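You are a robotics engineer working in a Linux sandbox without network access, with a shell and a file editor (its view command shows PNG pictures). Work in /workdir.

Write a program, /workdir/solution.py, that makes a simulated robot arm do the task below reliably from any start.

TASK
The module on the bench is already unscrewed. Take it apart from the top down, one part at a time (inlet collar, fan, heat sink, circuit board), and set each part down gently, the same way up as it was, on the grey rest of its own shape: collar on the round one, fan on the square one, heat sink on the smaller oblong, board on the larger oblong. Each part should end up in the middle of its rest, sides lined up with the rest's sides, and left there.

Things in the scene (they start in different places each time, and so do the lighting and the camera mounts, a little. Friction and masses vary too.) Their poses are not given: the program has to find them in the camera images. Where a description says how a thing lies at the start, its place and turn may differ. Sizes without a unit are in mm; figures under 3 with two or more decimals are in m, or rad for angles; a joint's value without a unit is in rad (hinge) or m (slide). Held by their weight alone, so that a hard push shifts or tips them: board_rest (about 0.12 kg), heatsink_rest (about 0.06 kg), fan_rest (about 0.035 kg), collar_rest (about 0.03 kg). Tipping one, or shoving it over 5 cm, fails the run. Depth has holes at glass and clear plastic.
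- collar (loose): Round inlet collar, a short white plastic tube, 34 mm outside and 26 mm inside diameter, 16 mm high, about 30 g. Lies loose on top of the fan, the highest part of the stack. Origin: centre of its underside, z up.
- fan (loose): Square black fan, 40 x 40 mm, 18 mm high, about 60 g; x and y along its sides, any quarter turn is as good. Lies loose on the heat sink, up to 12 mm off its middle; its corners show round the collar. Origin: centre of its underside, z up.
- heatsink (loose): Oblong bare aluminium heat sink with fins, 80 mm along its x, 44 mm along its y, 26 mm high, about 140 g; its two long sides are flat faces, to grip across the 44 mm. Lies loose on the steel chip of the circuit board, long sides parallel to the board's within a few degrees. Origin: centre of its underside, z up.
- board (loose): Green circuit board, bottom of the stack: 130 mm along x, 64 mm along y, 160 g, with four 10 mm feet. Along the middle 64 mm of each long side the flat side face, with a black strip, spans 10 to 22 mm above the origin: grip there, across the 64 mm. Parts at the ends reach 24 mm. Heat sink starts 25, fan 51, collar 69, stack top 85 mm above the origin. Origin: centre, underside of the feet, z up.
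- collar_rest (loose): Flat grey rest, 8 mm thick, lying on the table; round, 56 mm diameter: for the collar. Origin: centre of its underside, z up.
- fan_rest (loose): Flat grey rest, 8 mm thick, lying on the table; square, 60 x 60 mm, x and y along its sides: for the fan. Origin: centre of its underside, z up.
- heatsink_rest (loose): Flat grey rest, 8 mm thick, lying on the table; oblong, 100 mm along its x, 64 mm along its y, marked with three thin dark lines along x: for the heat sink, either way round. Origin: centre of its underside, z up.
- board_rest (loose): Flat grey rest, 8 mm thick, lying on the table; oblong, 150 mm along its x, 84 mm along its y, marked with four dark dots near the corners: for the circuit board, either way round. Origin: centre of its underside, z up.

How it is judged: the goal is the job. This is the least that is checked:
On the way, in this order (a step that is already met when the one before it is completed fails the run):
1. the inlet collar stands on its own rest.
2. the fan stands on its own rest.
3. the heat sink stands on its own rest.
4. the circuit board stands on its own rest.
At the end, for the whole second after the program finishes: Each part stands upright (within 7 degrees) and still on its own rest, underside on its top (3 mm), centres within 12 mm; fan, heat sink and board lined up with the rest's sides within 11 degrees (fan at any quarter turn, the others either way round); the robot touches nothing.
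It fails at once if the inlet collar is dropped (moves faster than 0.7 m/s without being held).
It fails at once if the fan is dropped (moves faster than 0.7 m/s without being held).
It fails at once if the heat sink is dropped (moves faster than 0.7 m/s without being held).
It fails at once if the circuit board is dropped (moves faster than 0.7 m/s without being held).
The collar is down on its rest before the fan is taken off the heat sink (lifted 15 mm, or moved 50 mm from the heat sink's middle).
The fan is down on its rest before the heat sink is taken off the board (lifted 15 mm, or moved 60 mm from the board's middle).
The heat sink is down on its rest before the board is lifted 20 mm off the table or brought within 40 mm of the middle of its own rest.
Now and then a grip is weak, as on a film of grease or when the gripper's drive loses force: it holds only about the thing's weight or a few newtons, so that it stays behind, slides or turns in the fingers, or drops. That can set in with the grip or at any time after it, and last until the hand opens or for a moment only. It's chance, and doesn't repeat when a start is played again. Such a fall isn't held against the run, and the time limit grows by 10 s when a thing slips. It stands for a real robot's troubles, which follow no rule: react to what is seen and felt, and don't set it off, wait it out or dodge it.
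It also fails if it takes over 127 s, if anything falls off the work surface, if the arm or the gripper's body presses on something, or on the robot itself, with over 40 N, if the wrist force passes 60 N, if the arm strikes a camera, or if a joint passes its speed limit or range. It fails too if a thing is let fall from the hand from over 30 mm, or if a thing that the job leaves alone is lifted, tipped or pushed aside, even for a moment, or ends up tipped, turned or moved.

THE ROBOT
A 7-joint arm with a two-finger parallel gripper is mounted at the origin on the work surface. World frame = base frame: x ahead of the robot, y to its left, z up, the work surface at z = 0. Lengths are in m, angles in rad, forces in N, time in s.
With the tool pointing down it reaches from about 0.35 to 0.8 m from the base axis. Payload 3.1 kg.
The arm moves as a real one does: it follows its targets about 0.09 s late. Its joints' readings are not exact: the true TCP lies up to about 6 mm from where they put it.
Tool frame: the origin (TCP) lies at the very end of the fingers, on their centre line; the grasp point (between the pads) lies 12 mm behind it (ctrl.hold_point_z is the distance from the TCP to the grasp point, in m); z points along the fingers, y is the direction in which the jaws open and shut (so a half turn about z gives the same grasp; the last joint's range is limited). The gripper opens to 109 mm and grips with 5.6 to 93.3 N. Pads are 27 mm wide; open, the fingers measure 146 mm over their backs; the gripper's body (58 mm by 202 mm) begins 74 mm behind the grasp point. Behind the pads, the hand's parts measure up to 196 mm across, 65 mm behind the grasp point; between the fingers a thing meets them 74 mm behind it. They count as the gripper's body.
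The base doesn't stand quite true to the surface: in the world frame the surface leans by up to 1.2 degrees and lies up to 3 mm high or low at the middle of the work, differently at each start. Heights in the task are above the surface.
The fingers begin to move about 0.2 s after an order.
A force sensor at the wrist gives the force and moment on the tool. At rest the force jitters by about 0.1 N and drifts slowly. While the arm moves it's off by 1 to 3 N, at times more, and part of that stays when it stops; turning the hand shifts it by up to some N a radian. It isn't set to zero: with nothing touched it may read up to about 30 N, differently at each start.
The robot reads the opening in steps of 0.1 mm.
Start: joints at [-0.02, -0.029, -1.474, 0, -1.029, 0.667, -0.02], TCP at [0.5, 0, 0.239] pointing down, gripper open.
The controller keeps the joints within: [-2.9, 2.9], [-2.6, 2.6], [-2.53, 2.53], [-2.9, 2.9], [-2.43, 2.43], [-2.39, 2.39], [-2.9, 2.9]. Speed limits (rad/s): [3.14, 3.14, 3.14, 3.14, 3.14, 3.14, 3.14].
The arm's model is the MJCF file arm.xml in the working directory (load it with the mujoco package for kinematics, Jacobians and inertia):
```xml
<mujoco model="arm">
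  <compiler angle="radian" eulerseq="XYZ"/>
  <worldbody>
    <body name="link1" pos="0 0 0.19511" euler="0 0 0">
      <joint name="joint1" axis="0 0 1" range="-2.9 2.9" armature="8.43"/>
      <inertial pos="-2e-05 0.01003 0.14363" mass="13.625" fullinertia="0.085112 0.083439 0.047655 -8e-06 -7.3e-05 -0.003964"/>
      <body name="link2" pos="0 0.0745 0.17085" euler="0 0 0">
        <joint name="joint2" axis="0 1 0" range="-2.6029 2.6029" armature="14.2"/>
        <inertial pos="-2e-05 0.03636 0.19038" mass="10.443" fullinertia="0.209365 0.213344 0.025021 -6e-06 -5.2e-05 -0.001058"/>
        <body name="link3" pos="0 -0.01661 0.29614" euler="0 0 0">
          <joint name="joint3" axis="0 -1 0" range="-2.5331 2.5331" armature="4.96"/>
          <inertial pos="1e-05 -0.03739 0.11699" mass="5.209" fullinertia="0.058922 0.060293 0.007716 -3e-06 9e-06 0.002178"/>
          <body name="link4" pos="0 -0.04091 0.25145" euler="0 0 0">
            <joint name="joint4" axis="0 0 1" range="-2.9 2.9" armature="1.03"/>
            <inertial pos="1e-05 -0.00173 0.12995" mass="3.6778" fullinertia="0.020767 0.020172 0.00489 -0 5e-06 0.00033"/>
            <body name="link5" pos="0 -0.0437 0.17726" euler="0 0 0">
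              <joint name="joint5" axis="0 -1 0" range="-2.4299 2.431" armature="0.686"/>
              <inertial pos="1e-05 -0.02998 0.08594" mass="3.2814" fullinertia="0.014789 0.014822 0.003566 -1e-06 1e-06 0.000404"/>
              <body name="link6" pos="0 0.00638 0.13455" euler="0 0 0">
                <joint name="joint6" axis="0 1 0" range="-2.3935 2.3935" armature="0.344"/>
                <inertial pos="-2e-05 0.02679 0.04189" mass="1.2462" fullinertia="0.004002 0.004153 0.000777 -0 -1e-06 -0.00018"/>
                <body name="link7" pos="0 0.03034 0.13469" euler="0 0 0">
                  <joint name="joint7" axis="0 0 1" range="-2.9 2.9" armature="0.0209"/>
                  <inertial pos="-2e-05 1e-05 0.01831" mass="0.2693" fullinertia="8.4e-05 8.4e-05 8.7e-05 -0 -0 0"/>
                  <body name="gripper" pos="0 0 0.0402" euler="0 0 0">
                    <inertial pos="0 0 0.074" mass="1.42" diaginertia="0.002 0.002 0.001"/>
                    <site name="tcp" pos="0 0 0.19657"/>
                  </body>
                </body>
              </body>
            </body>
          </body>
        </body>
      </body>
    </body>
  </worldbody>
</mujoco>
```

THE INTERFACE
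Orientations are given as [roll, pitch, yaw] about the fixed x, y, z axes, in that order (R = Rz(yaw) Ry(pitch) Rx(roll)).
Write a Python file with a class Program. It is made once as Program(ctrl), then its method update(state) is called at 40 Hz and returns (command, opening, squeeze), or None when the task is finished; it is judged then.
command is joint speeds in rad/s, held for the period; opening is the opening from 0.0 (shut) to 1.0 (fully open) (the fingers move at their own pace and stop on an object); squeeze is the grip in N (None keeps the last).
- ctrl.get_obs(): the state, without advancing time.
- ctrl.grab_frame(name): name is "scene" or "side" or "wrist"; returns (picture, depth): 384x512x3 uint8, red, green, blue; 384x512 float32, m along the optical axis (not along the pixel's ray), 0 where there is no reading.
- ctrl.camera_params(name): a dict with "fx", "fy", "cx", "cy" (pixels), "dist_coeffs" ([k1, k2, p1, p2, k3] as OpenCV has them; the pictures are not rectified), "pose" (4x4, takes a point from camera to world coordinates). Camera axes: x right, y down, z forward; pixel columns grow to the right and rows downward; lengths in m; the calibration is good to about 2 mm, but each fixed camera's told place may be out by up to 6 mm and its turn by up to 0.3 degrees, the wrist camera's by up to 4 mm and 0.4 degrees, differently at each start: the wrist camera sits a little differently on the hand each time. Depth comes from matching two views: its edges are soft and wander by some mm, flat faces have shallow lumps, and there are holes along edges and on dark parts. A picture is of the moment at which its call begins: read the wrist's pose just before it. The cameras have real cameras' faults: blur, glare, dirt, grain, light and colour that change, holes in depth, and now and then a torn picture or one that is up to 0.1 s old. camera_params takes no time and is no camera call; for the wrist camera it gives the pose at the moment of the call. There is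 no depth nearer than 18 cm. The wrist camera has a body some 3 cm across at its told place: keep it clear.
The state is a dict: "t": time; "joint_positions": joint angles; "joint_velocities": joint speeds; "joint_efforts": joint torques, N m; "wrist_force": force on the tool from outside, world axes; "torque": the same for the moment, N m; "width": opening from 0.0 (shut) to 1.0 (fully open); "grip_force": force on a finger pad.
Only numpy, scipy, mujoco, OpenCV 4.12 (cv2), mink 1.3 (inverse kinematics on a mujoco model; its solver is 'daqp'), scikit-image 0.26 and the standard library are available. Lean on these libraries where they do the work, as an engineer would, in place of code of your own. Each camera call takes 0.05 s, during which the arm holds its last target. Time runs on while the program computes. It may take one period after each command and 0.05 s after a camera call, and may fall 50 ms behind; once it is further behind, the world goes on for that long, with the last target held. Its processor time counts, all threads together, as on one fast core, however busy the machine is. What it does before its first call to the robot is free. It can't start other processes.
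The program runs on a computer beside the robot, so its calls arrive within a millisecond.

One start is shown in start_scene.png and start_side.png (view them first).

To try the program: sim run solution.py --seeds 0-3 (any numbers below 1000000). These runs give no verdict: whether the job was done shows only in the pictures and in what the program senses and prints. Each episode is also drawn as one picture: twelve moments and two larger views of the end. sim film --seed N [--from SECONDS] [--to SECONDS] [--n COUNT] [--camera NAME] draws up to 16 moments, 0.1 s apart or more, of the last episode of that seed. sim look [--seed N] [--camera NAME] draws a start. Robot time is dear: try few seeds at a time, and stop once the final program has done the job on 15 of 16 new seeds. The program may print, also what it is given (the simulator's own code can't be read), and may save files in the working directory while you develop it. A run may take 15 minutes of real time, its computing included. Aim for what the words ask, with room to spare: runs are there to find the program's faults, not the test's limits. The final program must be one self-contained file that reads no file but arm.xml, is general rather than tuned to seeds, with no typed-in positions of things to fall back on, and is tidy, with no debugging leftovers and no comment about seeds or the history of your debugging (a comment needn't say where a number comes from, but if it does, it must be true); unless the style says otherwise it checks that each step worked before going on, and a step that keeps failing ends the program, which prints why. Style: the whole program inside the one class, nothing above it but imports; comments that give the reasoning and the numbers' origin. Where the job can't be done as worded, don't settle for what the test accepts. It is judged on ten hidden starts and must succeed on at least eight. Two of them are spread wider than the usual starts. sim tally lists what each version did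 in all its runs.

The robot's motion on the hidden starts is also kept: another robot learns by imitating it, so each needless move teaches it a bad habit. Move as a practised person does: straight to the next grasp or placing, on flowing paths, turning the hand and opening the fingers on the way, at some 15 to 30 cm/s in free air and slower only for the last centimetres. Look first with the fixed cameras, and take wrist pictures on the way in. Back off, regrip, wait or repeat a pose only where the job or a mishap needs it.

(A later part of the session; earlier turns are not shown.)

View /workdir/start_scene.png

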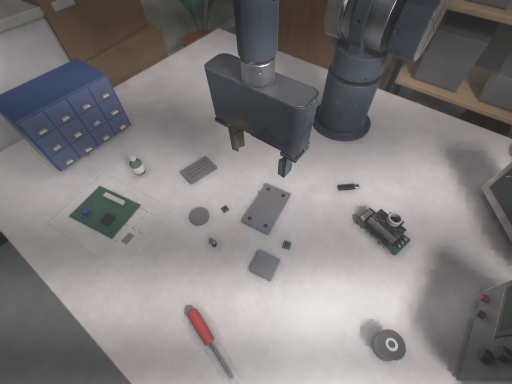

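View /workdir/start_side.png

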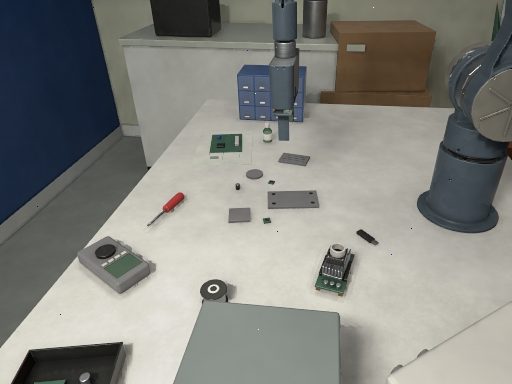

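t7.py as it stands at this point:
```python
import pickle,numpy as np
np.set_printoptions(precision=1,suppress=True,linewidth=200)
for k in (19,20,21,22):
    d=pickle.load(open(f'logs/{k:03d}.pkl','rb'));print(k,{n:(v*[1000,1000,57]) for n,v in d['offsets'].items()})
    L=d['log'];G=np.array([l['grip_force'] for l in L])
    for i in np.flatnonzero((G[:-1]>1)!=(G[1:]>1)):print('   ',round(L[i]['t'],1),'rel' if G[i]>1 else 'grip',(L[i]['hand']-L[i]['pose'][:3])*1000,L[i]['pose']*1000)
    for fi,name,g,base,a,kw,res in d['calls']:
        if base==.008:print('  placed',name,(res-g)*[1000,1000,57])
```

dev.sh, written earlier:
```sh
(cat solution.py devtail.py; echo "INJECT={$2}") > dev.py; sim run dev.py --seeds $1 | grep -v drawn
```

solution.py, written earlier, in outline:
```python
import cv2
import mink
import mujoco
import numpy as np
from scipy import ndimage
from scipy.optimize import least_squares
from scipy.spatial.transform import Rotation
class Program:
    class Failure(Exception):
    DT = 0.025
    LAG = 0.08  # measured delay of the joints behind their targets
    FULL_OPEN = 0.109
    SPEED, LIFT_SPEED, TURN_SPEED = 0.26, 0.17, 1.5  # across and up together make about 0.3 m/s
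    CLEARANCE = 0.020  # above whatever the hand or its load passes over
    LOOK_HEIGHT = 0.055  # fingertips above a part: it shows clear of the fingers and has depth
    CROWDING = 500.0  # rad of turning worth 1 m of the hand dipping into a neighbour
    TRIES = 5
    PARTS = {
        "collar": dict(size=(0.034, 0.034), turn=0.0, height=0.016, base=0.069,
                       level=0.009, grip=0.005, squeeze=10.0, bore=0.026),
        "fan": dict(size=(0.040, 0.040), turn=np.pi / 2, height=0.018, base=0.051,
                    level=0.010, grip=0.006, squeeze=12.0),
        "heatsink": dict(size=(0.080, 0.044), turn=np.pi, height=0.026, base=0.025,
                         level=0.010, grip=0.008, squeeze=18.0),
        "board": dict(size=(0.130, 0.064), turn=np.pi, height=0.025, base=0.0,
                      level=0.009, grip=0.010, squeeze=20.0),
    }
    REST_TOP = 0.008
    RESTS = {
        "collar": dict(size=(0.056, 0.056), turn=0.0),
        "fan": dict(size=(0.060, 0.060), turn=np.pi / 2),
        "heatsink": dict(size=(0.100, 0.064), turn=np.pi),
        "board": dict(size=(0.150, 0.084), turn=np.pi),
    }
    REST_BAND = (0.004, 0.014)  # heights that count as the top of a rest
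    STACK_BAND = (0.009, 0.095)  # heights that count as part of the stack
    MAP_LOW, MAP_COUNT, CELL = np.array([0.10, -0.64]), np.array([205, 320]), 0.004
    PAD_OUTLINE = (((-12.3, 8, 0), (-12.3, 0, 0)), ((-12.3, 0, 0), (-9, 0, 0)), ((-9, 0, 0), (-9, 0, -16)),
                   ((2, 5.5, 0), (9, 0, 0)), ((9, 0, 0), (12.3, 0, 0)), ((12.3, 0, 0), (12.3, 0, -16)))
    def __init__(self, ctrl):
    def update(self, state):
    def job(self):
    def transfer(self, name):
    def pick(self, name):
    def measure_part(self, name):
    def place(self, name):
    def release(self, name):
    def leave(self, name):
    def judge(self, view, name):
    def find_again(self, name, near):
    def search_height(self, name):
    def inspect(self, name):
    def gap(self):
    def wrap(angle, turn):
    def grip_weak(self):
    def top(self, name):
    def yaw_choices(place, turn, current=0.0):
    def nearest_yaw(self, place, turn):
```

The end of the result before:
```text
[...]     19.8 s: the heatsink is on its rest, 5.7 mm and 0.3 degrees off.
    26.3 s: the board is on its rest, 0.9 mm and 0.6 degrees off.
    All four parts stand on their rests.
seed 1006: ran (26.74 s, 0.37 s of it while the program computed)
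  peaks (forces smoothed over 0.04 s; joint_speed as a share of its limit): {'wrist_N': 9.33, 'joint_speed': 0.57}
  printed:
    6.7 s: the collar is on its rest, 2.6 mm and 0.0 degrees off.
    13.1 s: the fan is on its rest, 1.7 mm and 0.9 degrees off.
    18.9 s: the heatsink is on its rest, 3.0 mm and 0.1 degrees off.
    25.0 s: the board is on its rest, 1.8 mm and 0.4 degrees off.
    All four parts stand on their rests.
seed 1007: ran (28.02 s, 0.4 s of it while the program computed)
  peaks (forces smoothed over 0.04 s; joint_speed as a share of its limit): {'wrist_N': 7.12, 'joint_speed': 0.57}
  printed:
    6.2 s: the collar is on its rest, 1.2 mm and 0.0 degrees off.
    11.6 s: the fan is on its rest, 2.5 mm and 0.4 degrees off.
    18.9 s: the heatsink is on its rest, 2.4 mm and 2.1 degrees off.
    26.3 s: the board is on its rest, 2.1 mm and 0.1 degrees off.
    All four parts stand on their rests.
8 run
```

```bash
cd /workdir; cat > t8.py <<'E'
import pickle,numpy as np,os
from solution import Program
np.set_printoptions(precision=1,suppress=True,linewidth=200)
class C:
    def __init__(s,d):s.f=list(d['frames'])
    def camera_params(s,n):return s.f[0][2]
    def grab_frame(s,n):return s.f.pop(0)[3:]
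rows=[]
for k in (0,1,2,3,4,5,6,7,19,20,21,22):
    d=pickle.load(open(f'logs/{k:03d}.pkl','rb'));F=d['frames'];F0=F[:8]
    d['frames']=[f for c in('side','wrist','scene') for f in F0 if f[1]==c]
    P=Program(C(d));P.update(d['log'][0]);R=dict(P.rests);P.rests={}
    L=d['log'];tt=np.array([l['t'] for l in L])
    for fi,name,g,base,a,kw,res in d['calls']:
        if base!=.008:continue
        v=P.to_view('wrist',F[fi][2],F[fi][4]);r=P.measure_rest(v,name,True)
        if r is None:print('none',k,name);continue
        sh=P.RESTS[name];s=f'{k} {name:8s} scene+off {(P.rest(name)-r)[:2]*1000} inhand {(res-g)[:2]*1000}'
        for j in [i for i in range(8) if F[i][1]=='wrist'][:1]+list(range(8,fi)):
            if F[j][1]!='wrist':continue
            v=P.to_view('wrist',F[j][2],F[j][4]);pl,ag,seen=P.refine(*P.evidence(v,P.REST_BAND,r,.09),sh,r)
            if ag>.8 and seen>.7:
                dist=np.hypot(*(v['eye'][:2]-r[:2]));e=(pl-r)[:2]*1000;rows.append((j<8,dist,seen,np.hypot(*e),abs(v['plane']@[*r[:2],1])*1000));s+=f' | t{F[j][0]:.0f} {e} {seen:.2f}'
        print(s)
R=np.array(rows)
for nm,m in(('start',R[:,0]==1),('moving',R[:,0]==0)):
    for lo,hi in((0,.9),(.9,1.1)):q=m&(R[:,2]>lo)&(R[:,2]<=hi);print(nm,lo,q.sum(),R[q,3].mean().round(1),R[q,3].max().round(1))
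E
python t8.py
```

```text
0 collar   scene+off [-0.4 -1.5] inhand [-1.   0.1] | t0 [-0.5 -1.2] 1.00 | t2 [ 0.3 -0.8] 1.00
0 fan      scene+off [ 1.2 -2.8] inhand [ 0.3 -0. ] | t2 [ 0.9 -2.4] 0.75
0 heatsink scene+off [-1.2 -0.3] inhand [ 0.  -0.5] | t0 [-1.4 -0.3] 1.00 | t2 [-0.8  0. ] 1.00 | t6 [-0.7  0.8] 0.71
0 board    scene+off [-2.1  1.1] inhand [ 1.2 -1.1]
1 collar   scene+off [-0.5 -0.2] inhand [-0.8  1.2] | t0 [-0.3 -0.1] 1.00
1 fan      scene+off [ 2.3 -0.9] inhand [-0.2 -0.2]
1 heatsink scene+off [-0.6  0.4] inhand [-0.3  0.3] | t0 [-1.1  0.6] 0.96
1 board    scene+off [-0.   0.9] inhand [-2.1  1.1] | t0 [-0.   0.9] 0.71 | t17 [0.5 0.9] 0.71
2 collar   scene+off [-0.  -0.6] inhand [-1.3 -0.2] | t0 [-0.1 -0.6] 1.00 | t2 [-1.   0.9] 0.83
2 fan      scene+off [-0.8 -1.4] inhand [ 0.7 -0.2]
2 heatsink scene+off [0.2 0.8] inhand [ 0.5 -0.7]
2 board    scene+off [ 0.  -2.2] inhand [0.5 0.2]
3 collar   scene+off [ 0.9 -1.3] inhand [ 1.7 -0.4] | t0 [ 1.3 -1.5] 1.00
3 fan      scene+off [ 0.7 -1.6] inhand [ 1.4 -0.2] | t0 [ 0.5 -1.6] 0.88
3 heatsink scene+off [ 1.  -0.3] inhand [ 1.6 -1.2]
3 board    scene+off [-0.5  0. ] inhand [-0.1  0.1] | t0 [-0.6  0.1] 0.88
4 collar   scene+off [-0.1 -0.4] inhand [-0.1 -0.1]
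4 fan      scene+off [-0.4 -0.6] inhand [-0.8 -0.1] | t0 [-0.3 -0.7] 1.00
4 heatsink scene+off [0.4 8.7] inhand [-0.8 -6.1]
4 board    scene+off [-0.5 -1.2] inhand [ 0.5 -0.2] | t3 [-0.1  0.2] 0.96 | t9 [-0.4  0.1] 0.79 | t13 [-0.5 -0.3] 0.83
5 collar   scene+off [-1.4  0.1] inhand [-1.   0.2] | t0 [-1.7 -0.2] 1.00
5 fan      scene+off [ 1.2 -3. ] inhand [0.1 0.1] | t0 [ 1.8 -3.1] 1.00
5 heatsink scene+off [-0.3 -1. ] inhand [-0.4 -0.2] | t0 [-0.4 -1. ] 1.00
5 board    scene+off [ 0.9 -3.2] inhand [0.4 0.1]
6 collar   scene+off [-0.9  0.2] inhand [-1.9  0.5] | t0 [-1.2  0.3] 1.00
6 fan      scene+off [0.1 1.5] inhand [ 0.2 -0.3]
6 heatsink scene+off [-0.2 -1.1] inhand [ 0.6 -0.4] | t0 [ 0.1 -1.4] 1.00
6 board    scene+off [ 0.4 -2. ] inhand [0.3 0.3]
7 collar   scene+off [-5.5  0.3] inhand [-1.  -0.4]
7 fan      scene+off [-7.  -2.5] inhand [0.1 0.4] | t8 [-1.  -0.8] 0.71
7 heatsink scene+off [-5.5 -1.6] inhand [ 0.5 -0.6] | t1 [-0.7 -1.3] 0.71 | t11 [ 0.3 -0.5] 0.71
7 board    scene+off [-7.2 -0.1] inhand [-0.6 -0.2]
19 collar   scene+off [ 0.2 -3. ] inhand [0.5 0.4]
19 fan      scene+off [ 0.4 -2.8] inhand [ 1.6 -0.5] | t0 [ 0.4 -2.8] 1.00 | t2 [ 0.6 -1.4] 1.00 | t7 [ 0.5 -1.5] 1.00
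19 heatsink scene+off [-0.4 -1.2] inhand [-0.2 -1. ]
19 board    scene+off [ 0.  -2.9] inhand [ 1.4 -0.3]
20 collar   scene+off [-1.3 -1.1] inhand [-1.3 -0.5] | t0 [-1.4 -1. ] 1.00
20 fan      scene+off [-0.   2.7] inhand [-1.4 -0. ]
20 heatsink scene+off [ 0.3 -1.3] inhand [ 0.5 -1.1] | t0 [ 0.3 -1.4] 1.00 | t2 [-1.   1.2] 1.00 | t9 [-1.2  1.3] 0.88
20 board    scene+off [ 3.3 -1.4] inhand [ 0.6 -1. ]
21 collar   scene+off [-0.6 -0.9] inhand [-0.5  0.3] | t0 [-0.2 -0.5] 1.00 | t3 [ 0.  -0.4] 1.00
21 fan      scene+off [-0.7 -0.1] inhand [-0.6 -0. ] | t0 [-0.3 -0.2] 1.00
21 heatsink scene+off [ 0.3 -0.8] inhand [-0.3 -0.8] | t0 [-0.1 -0.9] 1.00 | t13 [ 0.1 -0.6] 0.71
21 board    scene+off [ 0.4 -1. ] inhand [-0.9  0. ] | t0 [ 0.4 -1.3] 1.00
22 collar   scene+off [ 0.7 -0.8] inhand [4.3 0.1] | t0 [ 0.9 -0.8] 1.00
22 fan      scene+off [ 0.3 -0.3] inhand [ 0.9 -0.9] | t0 [ 0.4 -0.5] 1.00
22 heatsink scene+off [ 0.1 -0.4] inhand [ 0.4 -0.3] | t0 [ 0.2 -0.7] 1.00
22 board    scene+off [ 1.  -1.3] inhand [-0.3 -0.4] | t0 [ 0.9 -1. ] 0.71
start 0 4 1.1 1.7
start 0.9 22 1.3 3.6
moving 0 11 1.1 2.5
moving 0.9 7 1.0 1.6
```

```bash
cd /workdir; sh dev.sh 1005; sed -i 's/^for k in .*/for k in (23,):/' t8.py t7.py; python t8.py 2>/dev/null| head -4; python t7.py
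```

```text
seed 1005: ran (30.51 s, 0.38 s of it while the program computed)
  peaks (forces smoothed over 0.04 s; joint_speed as a share of its limit): {'wrist_N': 9.58, 'joint_speed': 0.4}
  printed:
    /workdir/logs/023.pkl
    6.7 s: the collar is on its rest, 2.8 mm and 0.0 degrees off.
    13.3 s: the fan is on its rest, 2.8 mm and 0.5 degrees off.
    19.5 s: the heatsink is on its rest, 5.8 mm and 0.3 degrees off.
    22.7 s: the board slipped out of the fingers.
    28.8 s: the board is on its rest, 0.6 mm and 0.6 degrees off.
    All four parts stand on their rests.
1 run
23 collar   scene+off [-0.1  2.7] inhand [-1.4 -0.5]
23 fan      scene+off [-0.4 -1.6] inhand [-0.  -0.2]
23 heatsink scene+off [ 2.9 -4. ] inhand [1.7 0.2]
23 board    scene+off [0.4 0.2] inhand [-0.7 -0.6] | t0 [0.4 0.4] 1.00
23 {'board': array([-0. ,  6.8, -0.8]), 'module': array([ 0.8, 10.4, -0.2]), 'collar': array([0.2, 4.2, 0. ]), 'fan': array([0.4, 8.5, 0.1]), 'heatsink': array([-2.9, 10.8, -0.3])}
    2.9 grip [1.6 0.3 1.4] [631.1  73.9  74.    0.3]
    6.2 rel [ 0.6 -0.5  0.1] [ 510.7 -329.3   15.1    0.3]
    10.0 grip [1.1 0.2 0.5] [ 631.6   75.4   56.9 -201.2]
    12.7 rel [ 0.6  0.3 -0. ] [ 676.7 -166.5   14.4  544.3]
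    15.8 grip [1.3 0.5 0.9] [ 631.4   78.    32.9 1420.2]
    18.8 rel [ 0.9  0.4 -0. ] [ 586.1  391.3   17.4 2749.9]
    22.3 grip [ 1.2 -0.1  0.5] [ 630.8   81.     9.8 1386.7]
    22.7 rel [-0.3 -0.1 -1.5] [ 630.8   81.    22.5 1386.7]
    22.8 grip [3.  0.1 2.8] [ 630.8   81.    22.6 1386.7]
    22.9 rel [0.8 0.2 1.4] [ 630.8   81.    23.4 1386.7]
    22.9 grip [ 1.1  0.1 -0.6] [ 630.8   81.    25.5 1386.7]
    23.0 rel [ 1.6 -0.  -2.3] [ 630.8   81.    27.1 1386.7]
    25.4 grip [1.1 0.4 0.9] [ 629.4   80.2    9.9 1388.4]
    28.2 rel [-0.1 -0.3 -0. ] [469.2 -44.6  18.3 -14.3]
  placed collar [-1.4 -0.5  0. ]
  placed fan [-0.  -0.2  0.5]
  placed heatsink [ 1.7  0.2 -0.1]
  placed board [-0.7 -0.6 -0.2]
```

```bash
cd /workdir; sim run solution.py --seeds 1008-1015 | grep -v drawn; python - <<'E'
import cv2,glob,os,numpy as np
T=[]
for s in range(1000,1016):
    f=sorted(glob.glob(f'/workdir/pics/film_*_{s}.png'),key=os.path.getmtime)[0]
    im=cv2.resize(cv2.imread(f)[675+120:675+400,600+130:600+530],(500,350),interpolation=cv2.INTER_CUBIC);cv2.putText(im,str(s),(5,20),0,.7,(0,0,255),2);T.append(im)
cv2.imwrite('/workdir/a.png',np.vstack([np.hstack(T[i:i+4]) for i in range(0,16,4)]))
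E
```

View /workdir/a.png

```text
seed 1008: ran (26.62 s, 0.4 s of it while the program computed)
  peaks (forces smoothed over 0.04 s; joint_speed as a share of its limit): {'wrist_N': 10.49, 'joint_speed': 0.52}
  printed:
    7.5 s: the collar is on its rest, 5.8 mm and 0.0 degrees off.
    13.7 s: the fan is on its rest, 1.4 mm and 0.9 degrees off.
    19.1 s: the heatsink is on its rest, 1.4 mm and 0.9 degrees off.
    24.9 s: the board is on its rest, 1.7 mm and 0.1 degrees off.
    All four parts stand on their rests.
seed 1009: ran (25.35 s, 0.4 s of it while the program computed)
  peaks (forces smoothed over 0.04 s; joint_speed as a share of its limit): {'wrist_N': 7.39, 'joint_speed': 0.28}
  printed:
    6.1 s: the collar is on its rest, 2.3 mm and 0.0 degrees off.
    12.2 s: the fan is on its rest, 1.2 mm and 1.6 degrees off.
    18.1 s: the heatsink is on its rest, 2.1 mm and 0.7 degrees off.
    23.6 s: the board is on its rest, 2.9 mm and 0.1 degrees off.
    All four parts stand on their rests.
seed 1010: ran (25.78 s, 0.41 s of it while the program computed)
  peaks (forces smoothed over 0.04 s; joint_speed as a share of its limit): {'wrist_N': 10.12, 'joint_speed': 0.54}
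  printed:
    6.0 s: the collar is on its rest, 1.9 mm and 0.0 degrees off.
    11.5 s: the fan is on its rest, 1.8 mm and 0.0 degrees off.
    17.7 s: the heatsink is on its rest, 1.2 mm and 0.3 degrees off.
    24.1 s: the board is on its rest, 2.1 mm and 0.5 degrees off.
    All four parts stand on their rests.
seed 1011: ran (28.02 s, 0.42 s of it while the program computed)
  peaks (forces smoothed over 0.04 s; joint_speed as a share of its limit): {'wrist_N': 9.77, 'joint_speed': 0.54}
  printed:
    6.1 s: the collar is on its rest, 3.7 mm and 0.0 degrees off.
    11.3 s: the fan is on its rest, 2.6 mm and 0.5 degrees off.
    18.8 s: the heatsink is on its rest, 2.7 mm and 0.6 degrees off.
    26.3 s: the board is on its rest, 2.0 mm and 0.3 degrees off.
    All four parts stand on their rests.
seed 1012: ran (27.31 s, 0.41 s of it while the program computed)
  peaks (forces smoothed over 0.04 s; joint_speed as a share of its limit): {'wrist_N': 10.31, 'joint_speed': 0.34}
  printed:
    6.3 s: the collar is on its rest, 1.6 mm and 0.0 degrees off.
    12.5 s: the fan is on its rest, 1.8 mm and 0.6 degrees off.
    19.3 s: the heatsink is on its rest, 1.9 mm and 0.5 degrees off.
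    25.6 s: the board is on its rest, 1.0 mm and 0.1 degrees off.
    All four parts stand on their rests.
seed 1013: ran (28.27 s, 0.37 s of it while the program computed)
  peaks (forces smoothed over 0.04 s; joint_speed as a share of its limit): {'wrist_N': 11.32, 'joint_speed': 0.39}
  printed:
    6.5 s: the collar is on its rest, 3.1 mm and 0.0 degrees off.
    13.6 s: the fan is on its rest, 3.5 mm and 1.6 degrees off.
    20.5 s: the heatsink is on its rest, 2.2 mm and 0.2 degrees off.
    26.5 s: the board is on its rest, 1.4 mm and 0.2 degrees off.
    All four parts stand on their rests.
seed 1014: ran (36.16 s, 0.38 s of it while the program computed)
  peaks (forces smoothed over 0.04 s; joint_speed as a share of its limit): {'wrist_N': 12.44, 'joint_speed': 0.27}
  printed:
    7.7 s: the collar is on its rest, 1.3 mm and 0.0 degrees off.
    15.3 s: the fan is on its rest, 1.2 mm and 0.0 degrees off.
    23.8 s: the heatsink is on its rest, 0.8 mm and 0.3 degrees off.
    28.3 s: the board slipped out of the fingers.
    34.4 s: the board is on its rest, 0.3 mm and 0.1 degrees off.
    All four parts stand on their rests.
seed 1015: ran (27.91 s, 0.41 s of it while the program computed)
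  peaks (forces smoothed over 0.04 s; joint_speed as a share of its limit): {'wrist_N': 12.08, 'joint_speed': 0.36}
  printed:
    6.3 s: the collar is on its rest, 4.5 mm and 0.0 degrees off.
    12.5 s: the fan is on its rest, 3.6 mm and 1.4 degrees off.
    19.6 s: the heatsink is on its rest, 2.4 mm and 0.5 degrees off.
    26.2 s: the board is on its rest, 1.3 mm and 0.5 degrees off.
    All four parts stand on their rests.
8 run
```

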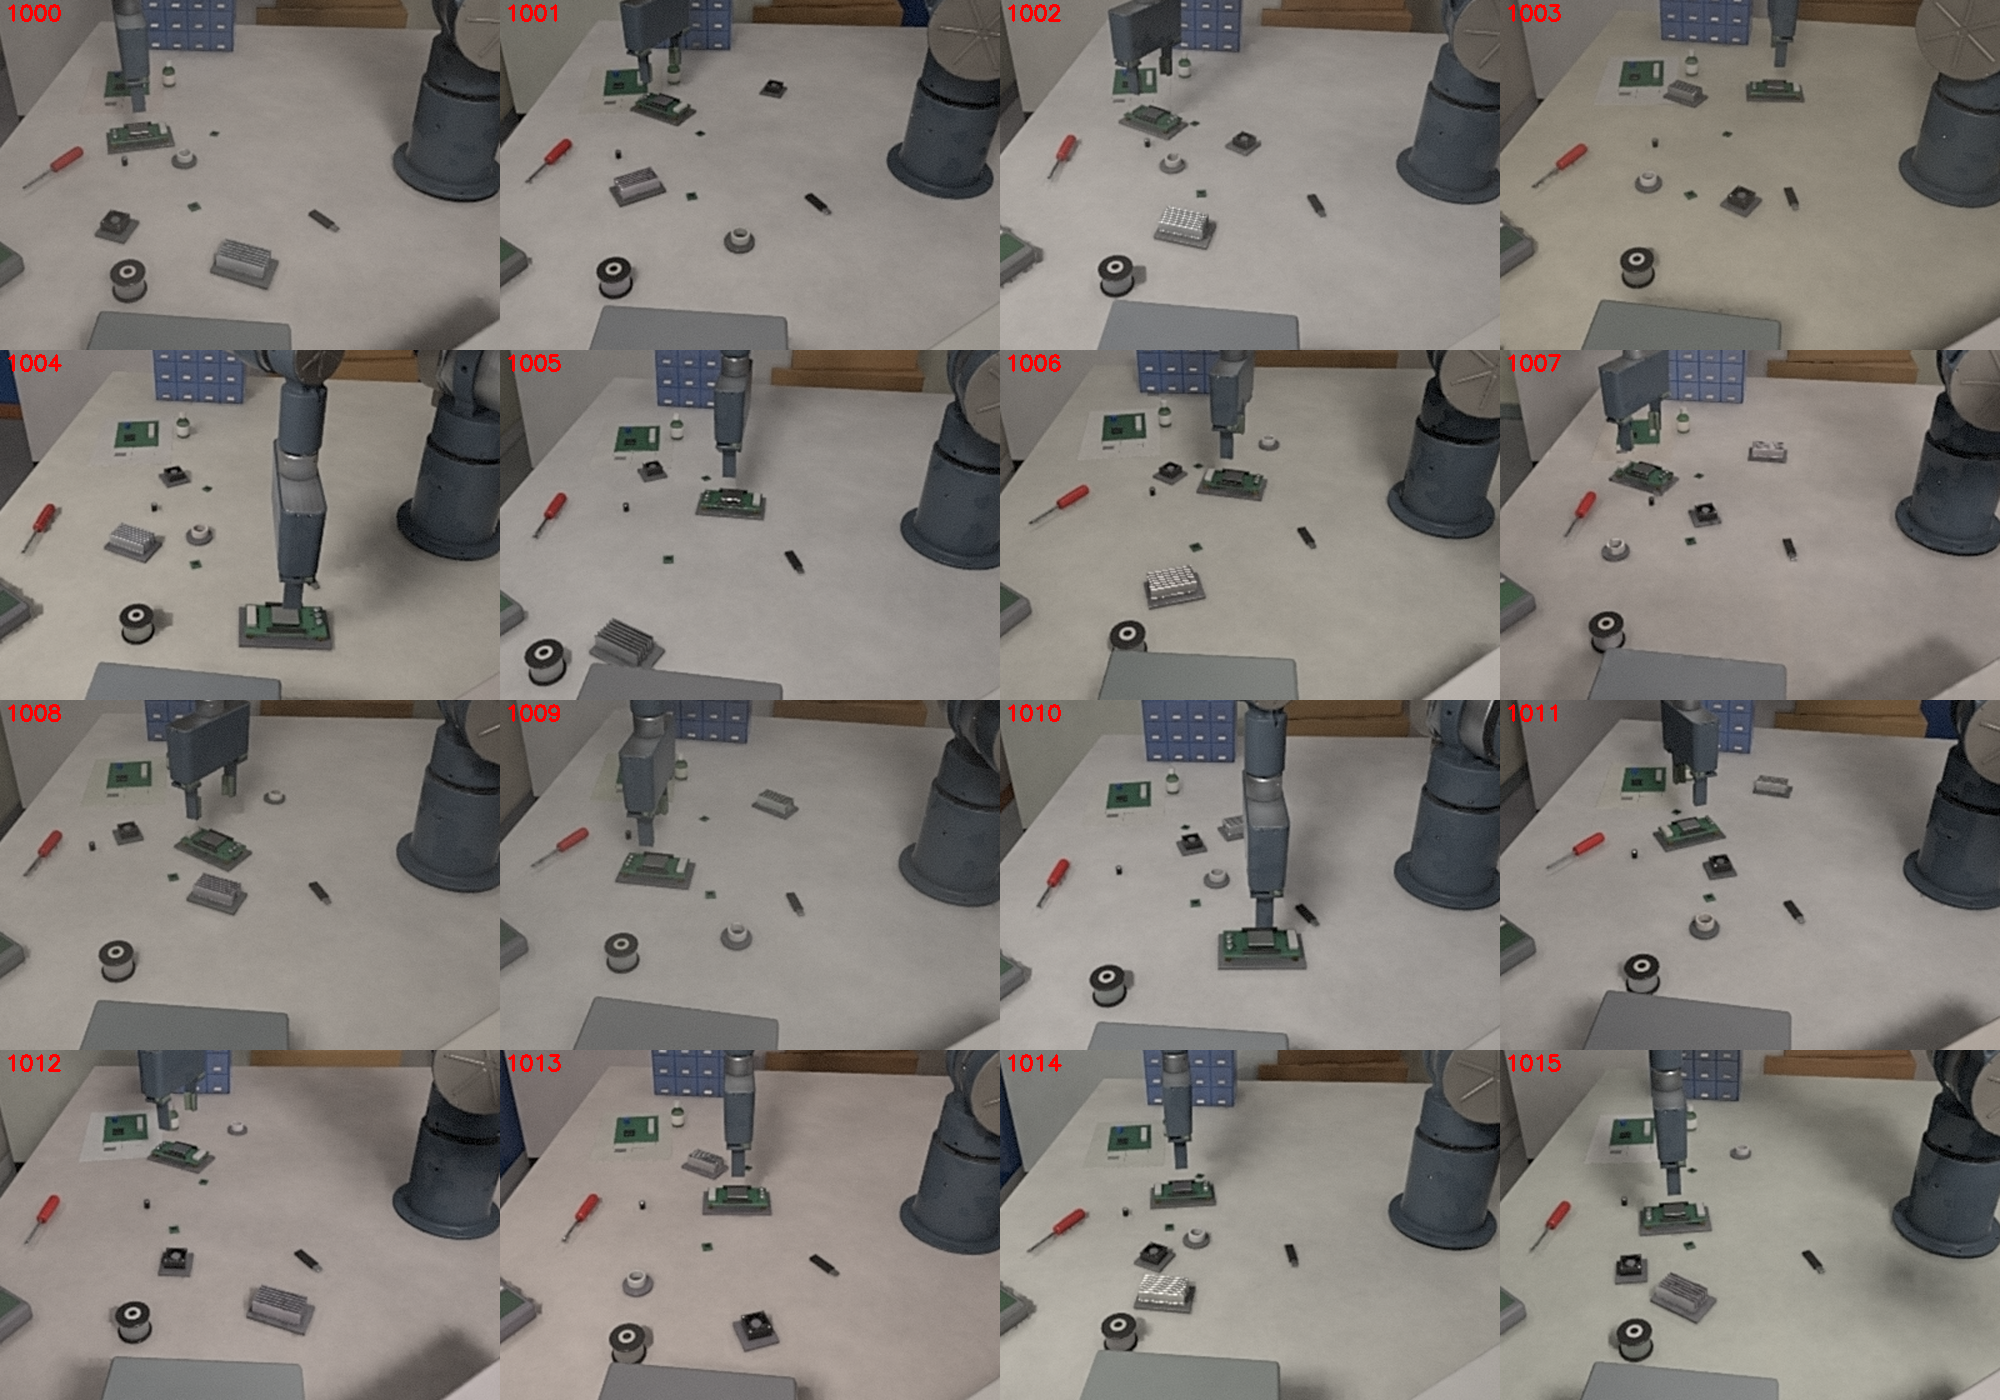

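```bash
cd /workdir; cat > t9tail.py <<'E'

_P=Program
class Program(_P):
    once=None
    def place(s,name):
        s.once=s.once or set()
        if name not in s.once:
            s.once.add(name)
            if name in('collar','board'): s.rests[name]=s.rest(name)+[.007,.005,0];print('aim off',name)
            else: s.grip-=.008;print('early contact',name)
        r=yield from super().place(name);print('  squeeze',s.squeeze);return r
E
cat solution.py t9tail.py > dev.py; sim run dev.py --seeds 20 | grep -v drawn; sim tally solution.py | tail -8
```

```text
seed 20: ran (43.54 s, 0.39 s of it while the program computed)
  peaks (forces smoothed over 0.04 s; joint_speed as a share of its limit): {'wrist_N': 22.2, 'joint_speed': 0.44}
  printed:
    aim off collar
      squeeze 10.0
    6.3 s: the collar stands 7.8 mm and 0.0 degrees off.
      squeeze 10.0
    11.2 s: the collar is on its rest, 1.0 mm and 0.0 degrees off.
    early contact fan
      squeeze 5.6
    17.3 s: the fan stands 12.2 mm and 0.4 degrees off.
      squeeze 12.0
    20.1 s: the fan slipped out of the fingers.
      squeeze 12.0
    25.3 s: the fan is on its rest, 0.7 mm and 1.0 degrees off.
    early contact heatsink
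      squeeze 5.6
    31.3 s: the heatsink is on its rest, 1.5 mm and 0.1 degrees off.
    aim off board
      squeeze 20.0
    37.5 s: the board stands 8.1 mm and 0.1 degrees off.
      squeeze 20.0
    41.8 s: the board is on its rest, 1.5 mm and 0.3 degrees off.
    All four parts stand on their rests.
1 run
version 7, dev.py: 2 runs, on seeds 12-13; peak wrist force 3 N, highest fall 36 mm, largest shift of a thing to be left alone 28 mm
version 8, dev.py: 1 runs, on seeds 8; peak wrist force 11 N, highest fall 30 mm, largest shift of a thing to be left alone 0 mm
version 9, dev.py: 2 runs, on seeds 12-13; peak wrist force 9 N, highest fall 42 mm, largest shift of a thing to be left alone 7 mm
version 10, sv.py: 32 runs, on seeds 100-131; peak wrist force 1 N, highest fall 0 mm, largest shift of a thing to be left alone 0 mm
version 11, dev.py: 4 runs, on seeds 108,121,129,131; peak wrist force 14 N, highest fall 0 mm, largest shift of a thing to be left alone 0 mm
version 12, solution.py as it stands: 16 runs, on seeds 1000-1015; peak wrist force 12 N, highest fall 0 mm, largest shift of a thing to be left alone 0 mm
version 13, dev.py: 1 runs, on seeds 1005; peak wrist force 10 N, highest fall 0 mm, largest shift of a thing to be left alone 0 mm
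version 14, dev.py: 1 runs, on seeds 20; peak wrist force 22 N, highest fall 0 mm, largest shift of a thing to be left alone 0 mm
```

```bash
cd /workdir; sim tally; mkdir -p dev && mv *.py dev/ && mv dev/solution.py . && mv a.png b.png scene.png side.png wrist.png x.txt dev.sh dev/; rm -rf logs sv data __pycache__; ls; grep -n -i -E 'seed|debug|todo' solution.py; head -12 solution.py; sim tally | grep 'as it stands'
```

```text
versions 1-2: 9 runs
version 3, dev.py: 2 runs, on seeds 0-1; peak wrist force 12 N, highest fall 0 mm, largest shift of a thing to be left alone 0 mm
version 4, dev.py: 6 runs, on seeds 2-7; peak wrist force 16 N, highest fall 0 mm, largest shift of a thing to be left alone 0 mm
version 5, dev.py: 4 runs, on seeds 8-11; peak wrist force 23 N, highest fall 36 mm, largest shift of a thing to be left alone 0 mm
version 6, dev.py: 2 runs, on seeds 8-9; peak wrist force 14 N, highest fall 41 mm, largest shift of a thing to be left alone 0 mm
version 7, dev.py: 2 runs, on seeds 12-13; peak wrist force 3 N, highest fall 36 mm, largest shift of a thing to be left alone 28 mm
version 8, dev.py: 1 runs, on seeds 8; peak wrist force 11 N, highest fall 30 mm, largest shift of a thing to be left alone 0 mm
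version 9, dev.py: 2 runs, on seeds 12-13; peak wrist force 9 N, highest fall 42 mm, largest shift of a thing to be left alone 7 mm
version 10, sv.py: 32 runs, on seeds 100-131; peak wrist force 1 N, highest fall 0 mm, largest shift of a thing to be left alone 0 mm
version 11, dev.py: 4 runs, on seeds 108,121,129,131; peak wrist force 14 N, highest fall 0 mm, largest shift of a thing to be left alone 0 mm
version 12, solution.py as it stands: 16 runs, on seeds 1000-1015; peak wrist force 12 N, highest fall 0 mm, largest shift of a thing to be left alone 0 mm
version 13, dev.py: 1 runs, on seeds 1005; peak wrist force 10 N, highest fall 0 mm, largest shift of a thing to be left alone 0 mm
version 14, dev.py: 1 runs, on seeds 20; peak wrist force 22 N, highest fall 0 mm, largest shift of a thing to be left alone 0 mm
arm.xml
dev
pics
solution.py
start_scene.png
start_side.png
import cv2
import mink
import mujoco
import numpy as np
from scipy import ndimage
from scipy.optimize import least_squares
from scipy.spatial.transform import Rotation


class Program:
    """Takes the module apart from the top down and sets each part on its rest.

version 12, solution.py as it stands: 16 runs, on seeds 1000-1015; peak wrist force 12 N, highest fall 0 mm, largest shift of a thing to be left alone 0 mm
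```

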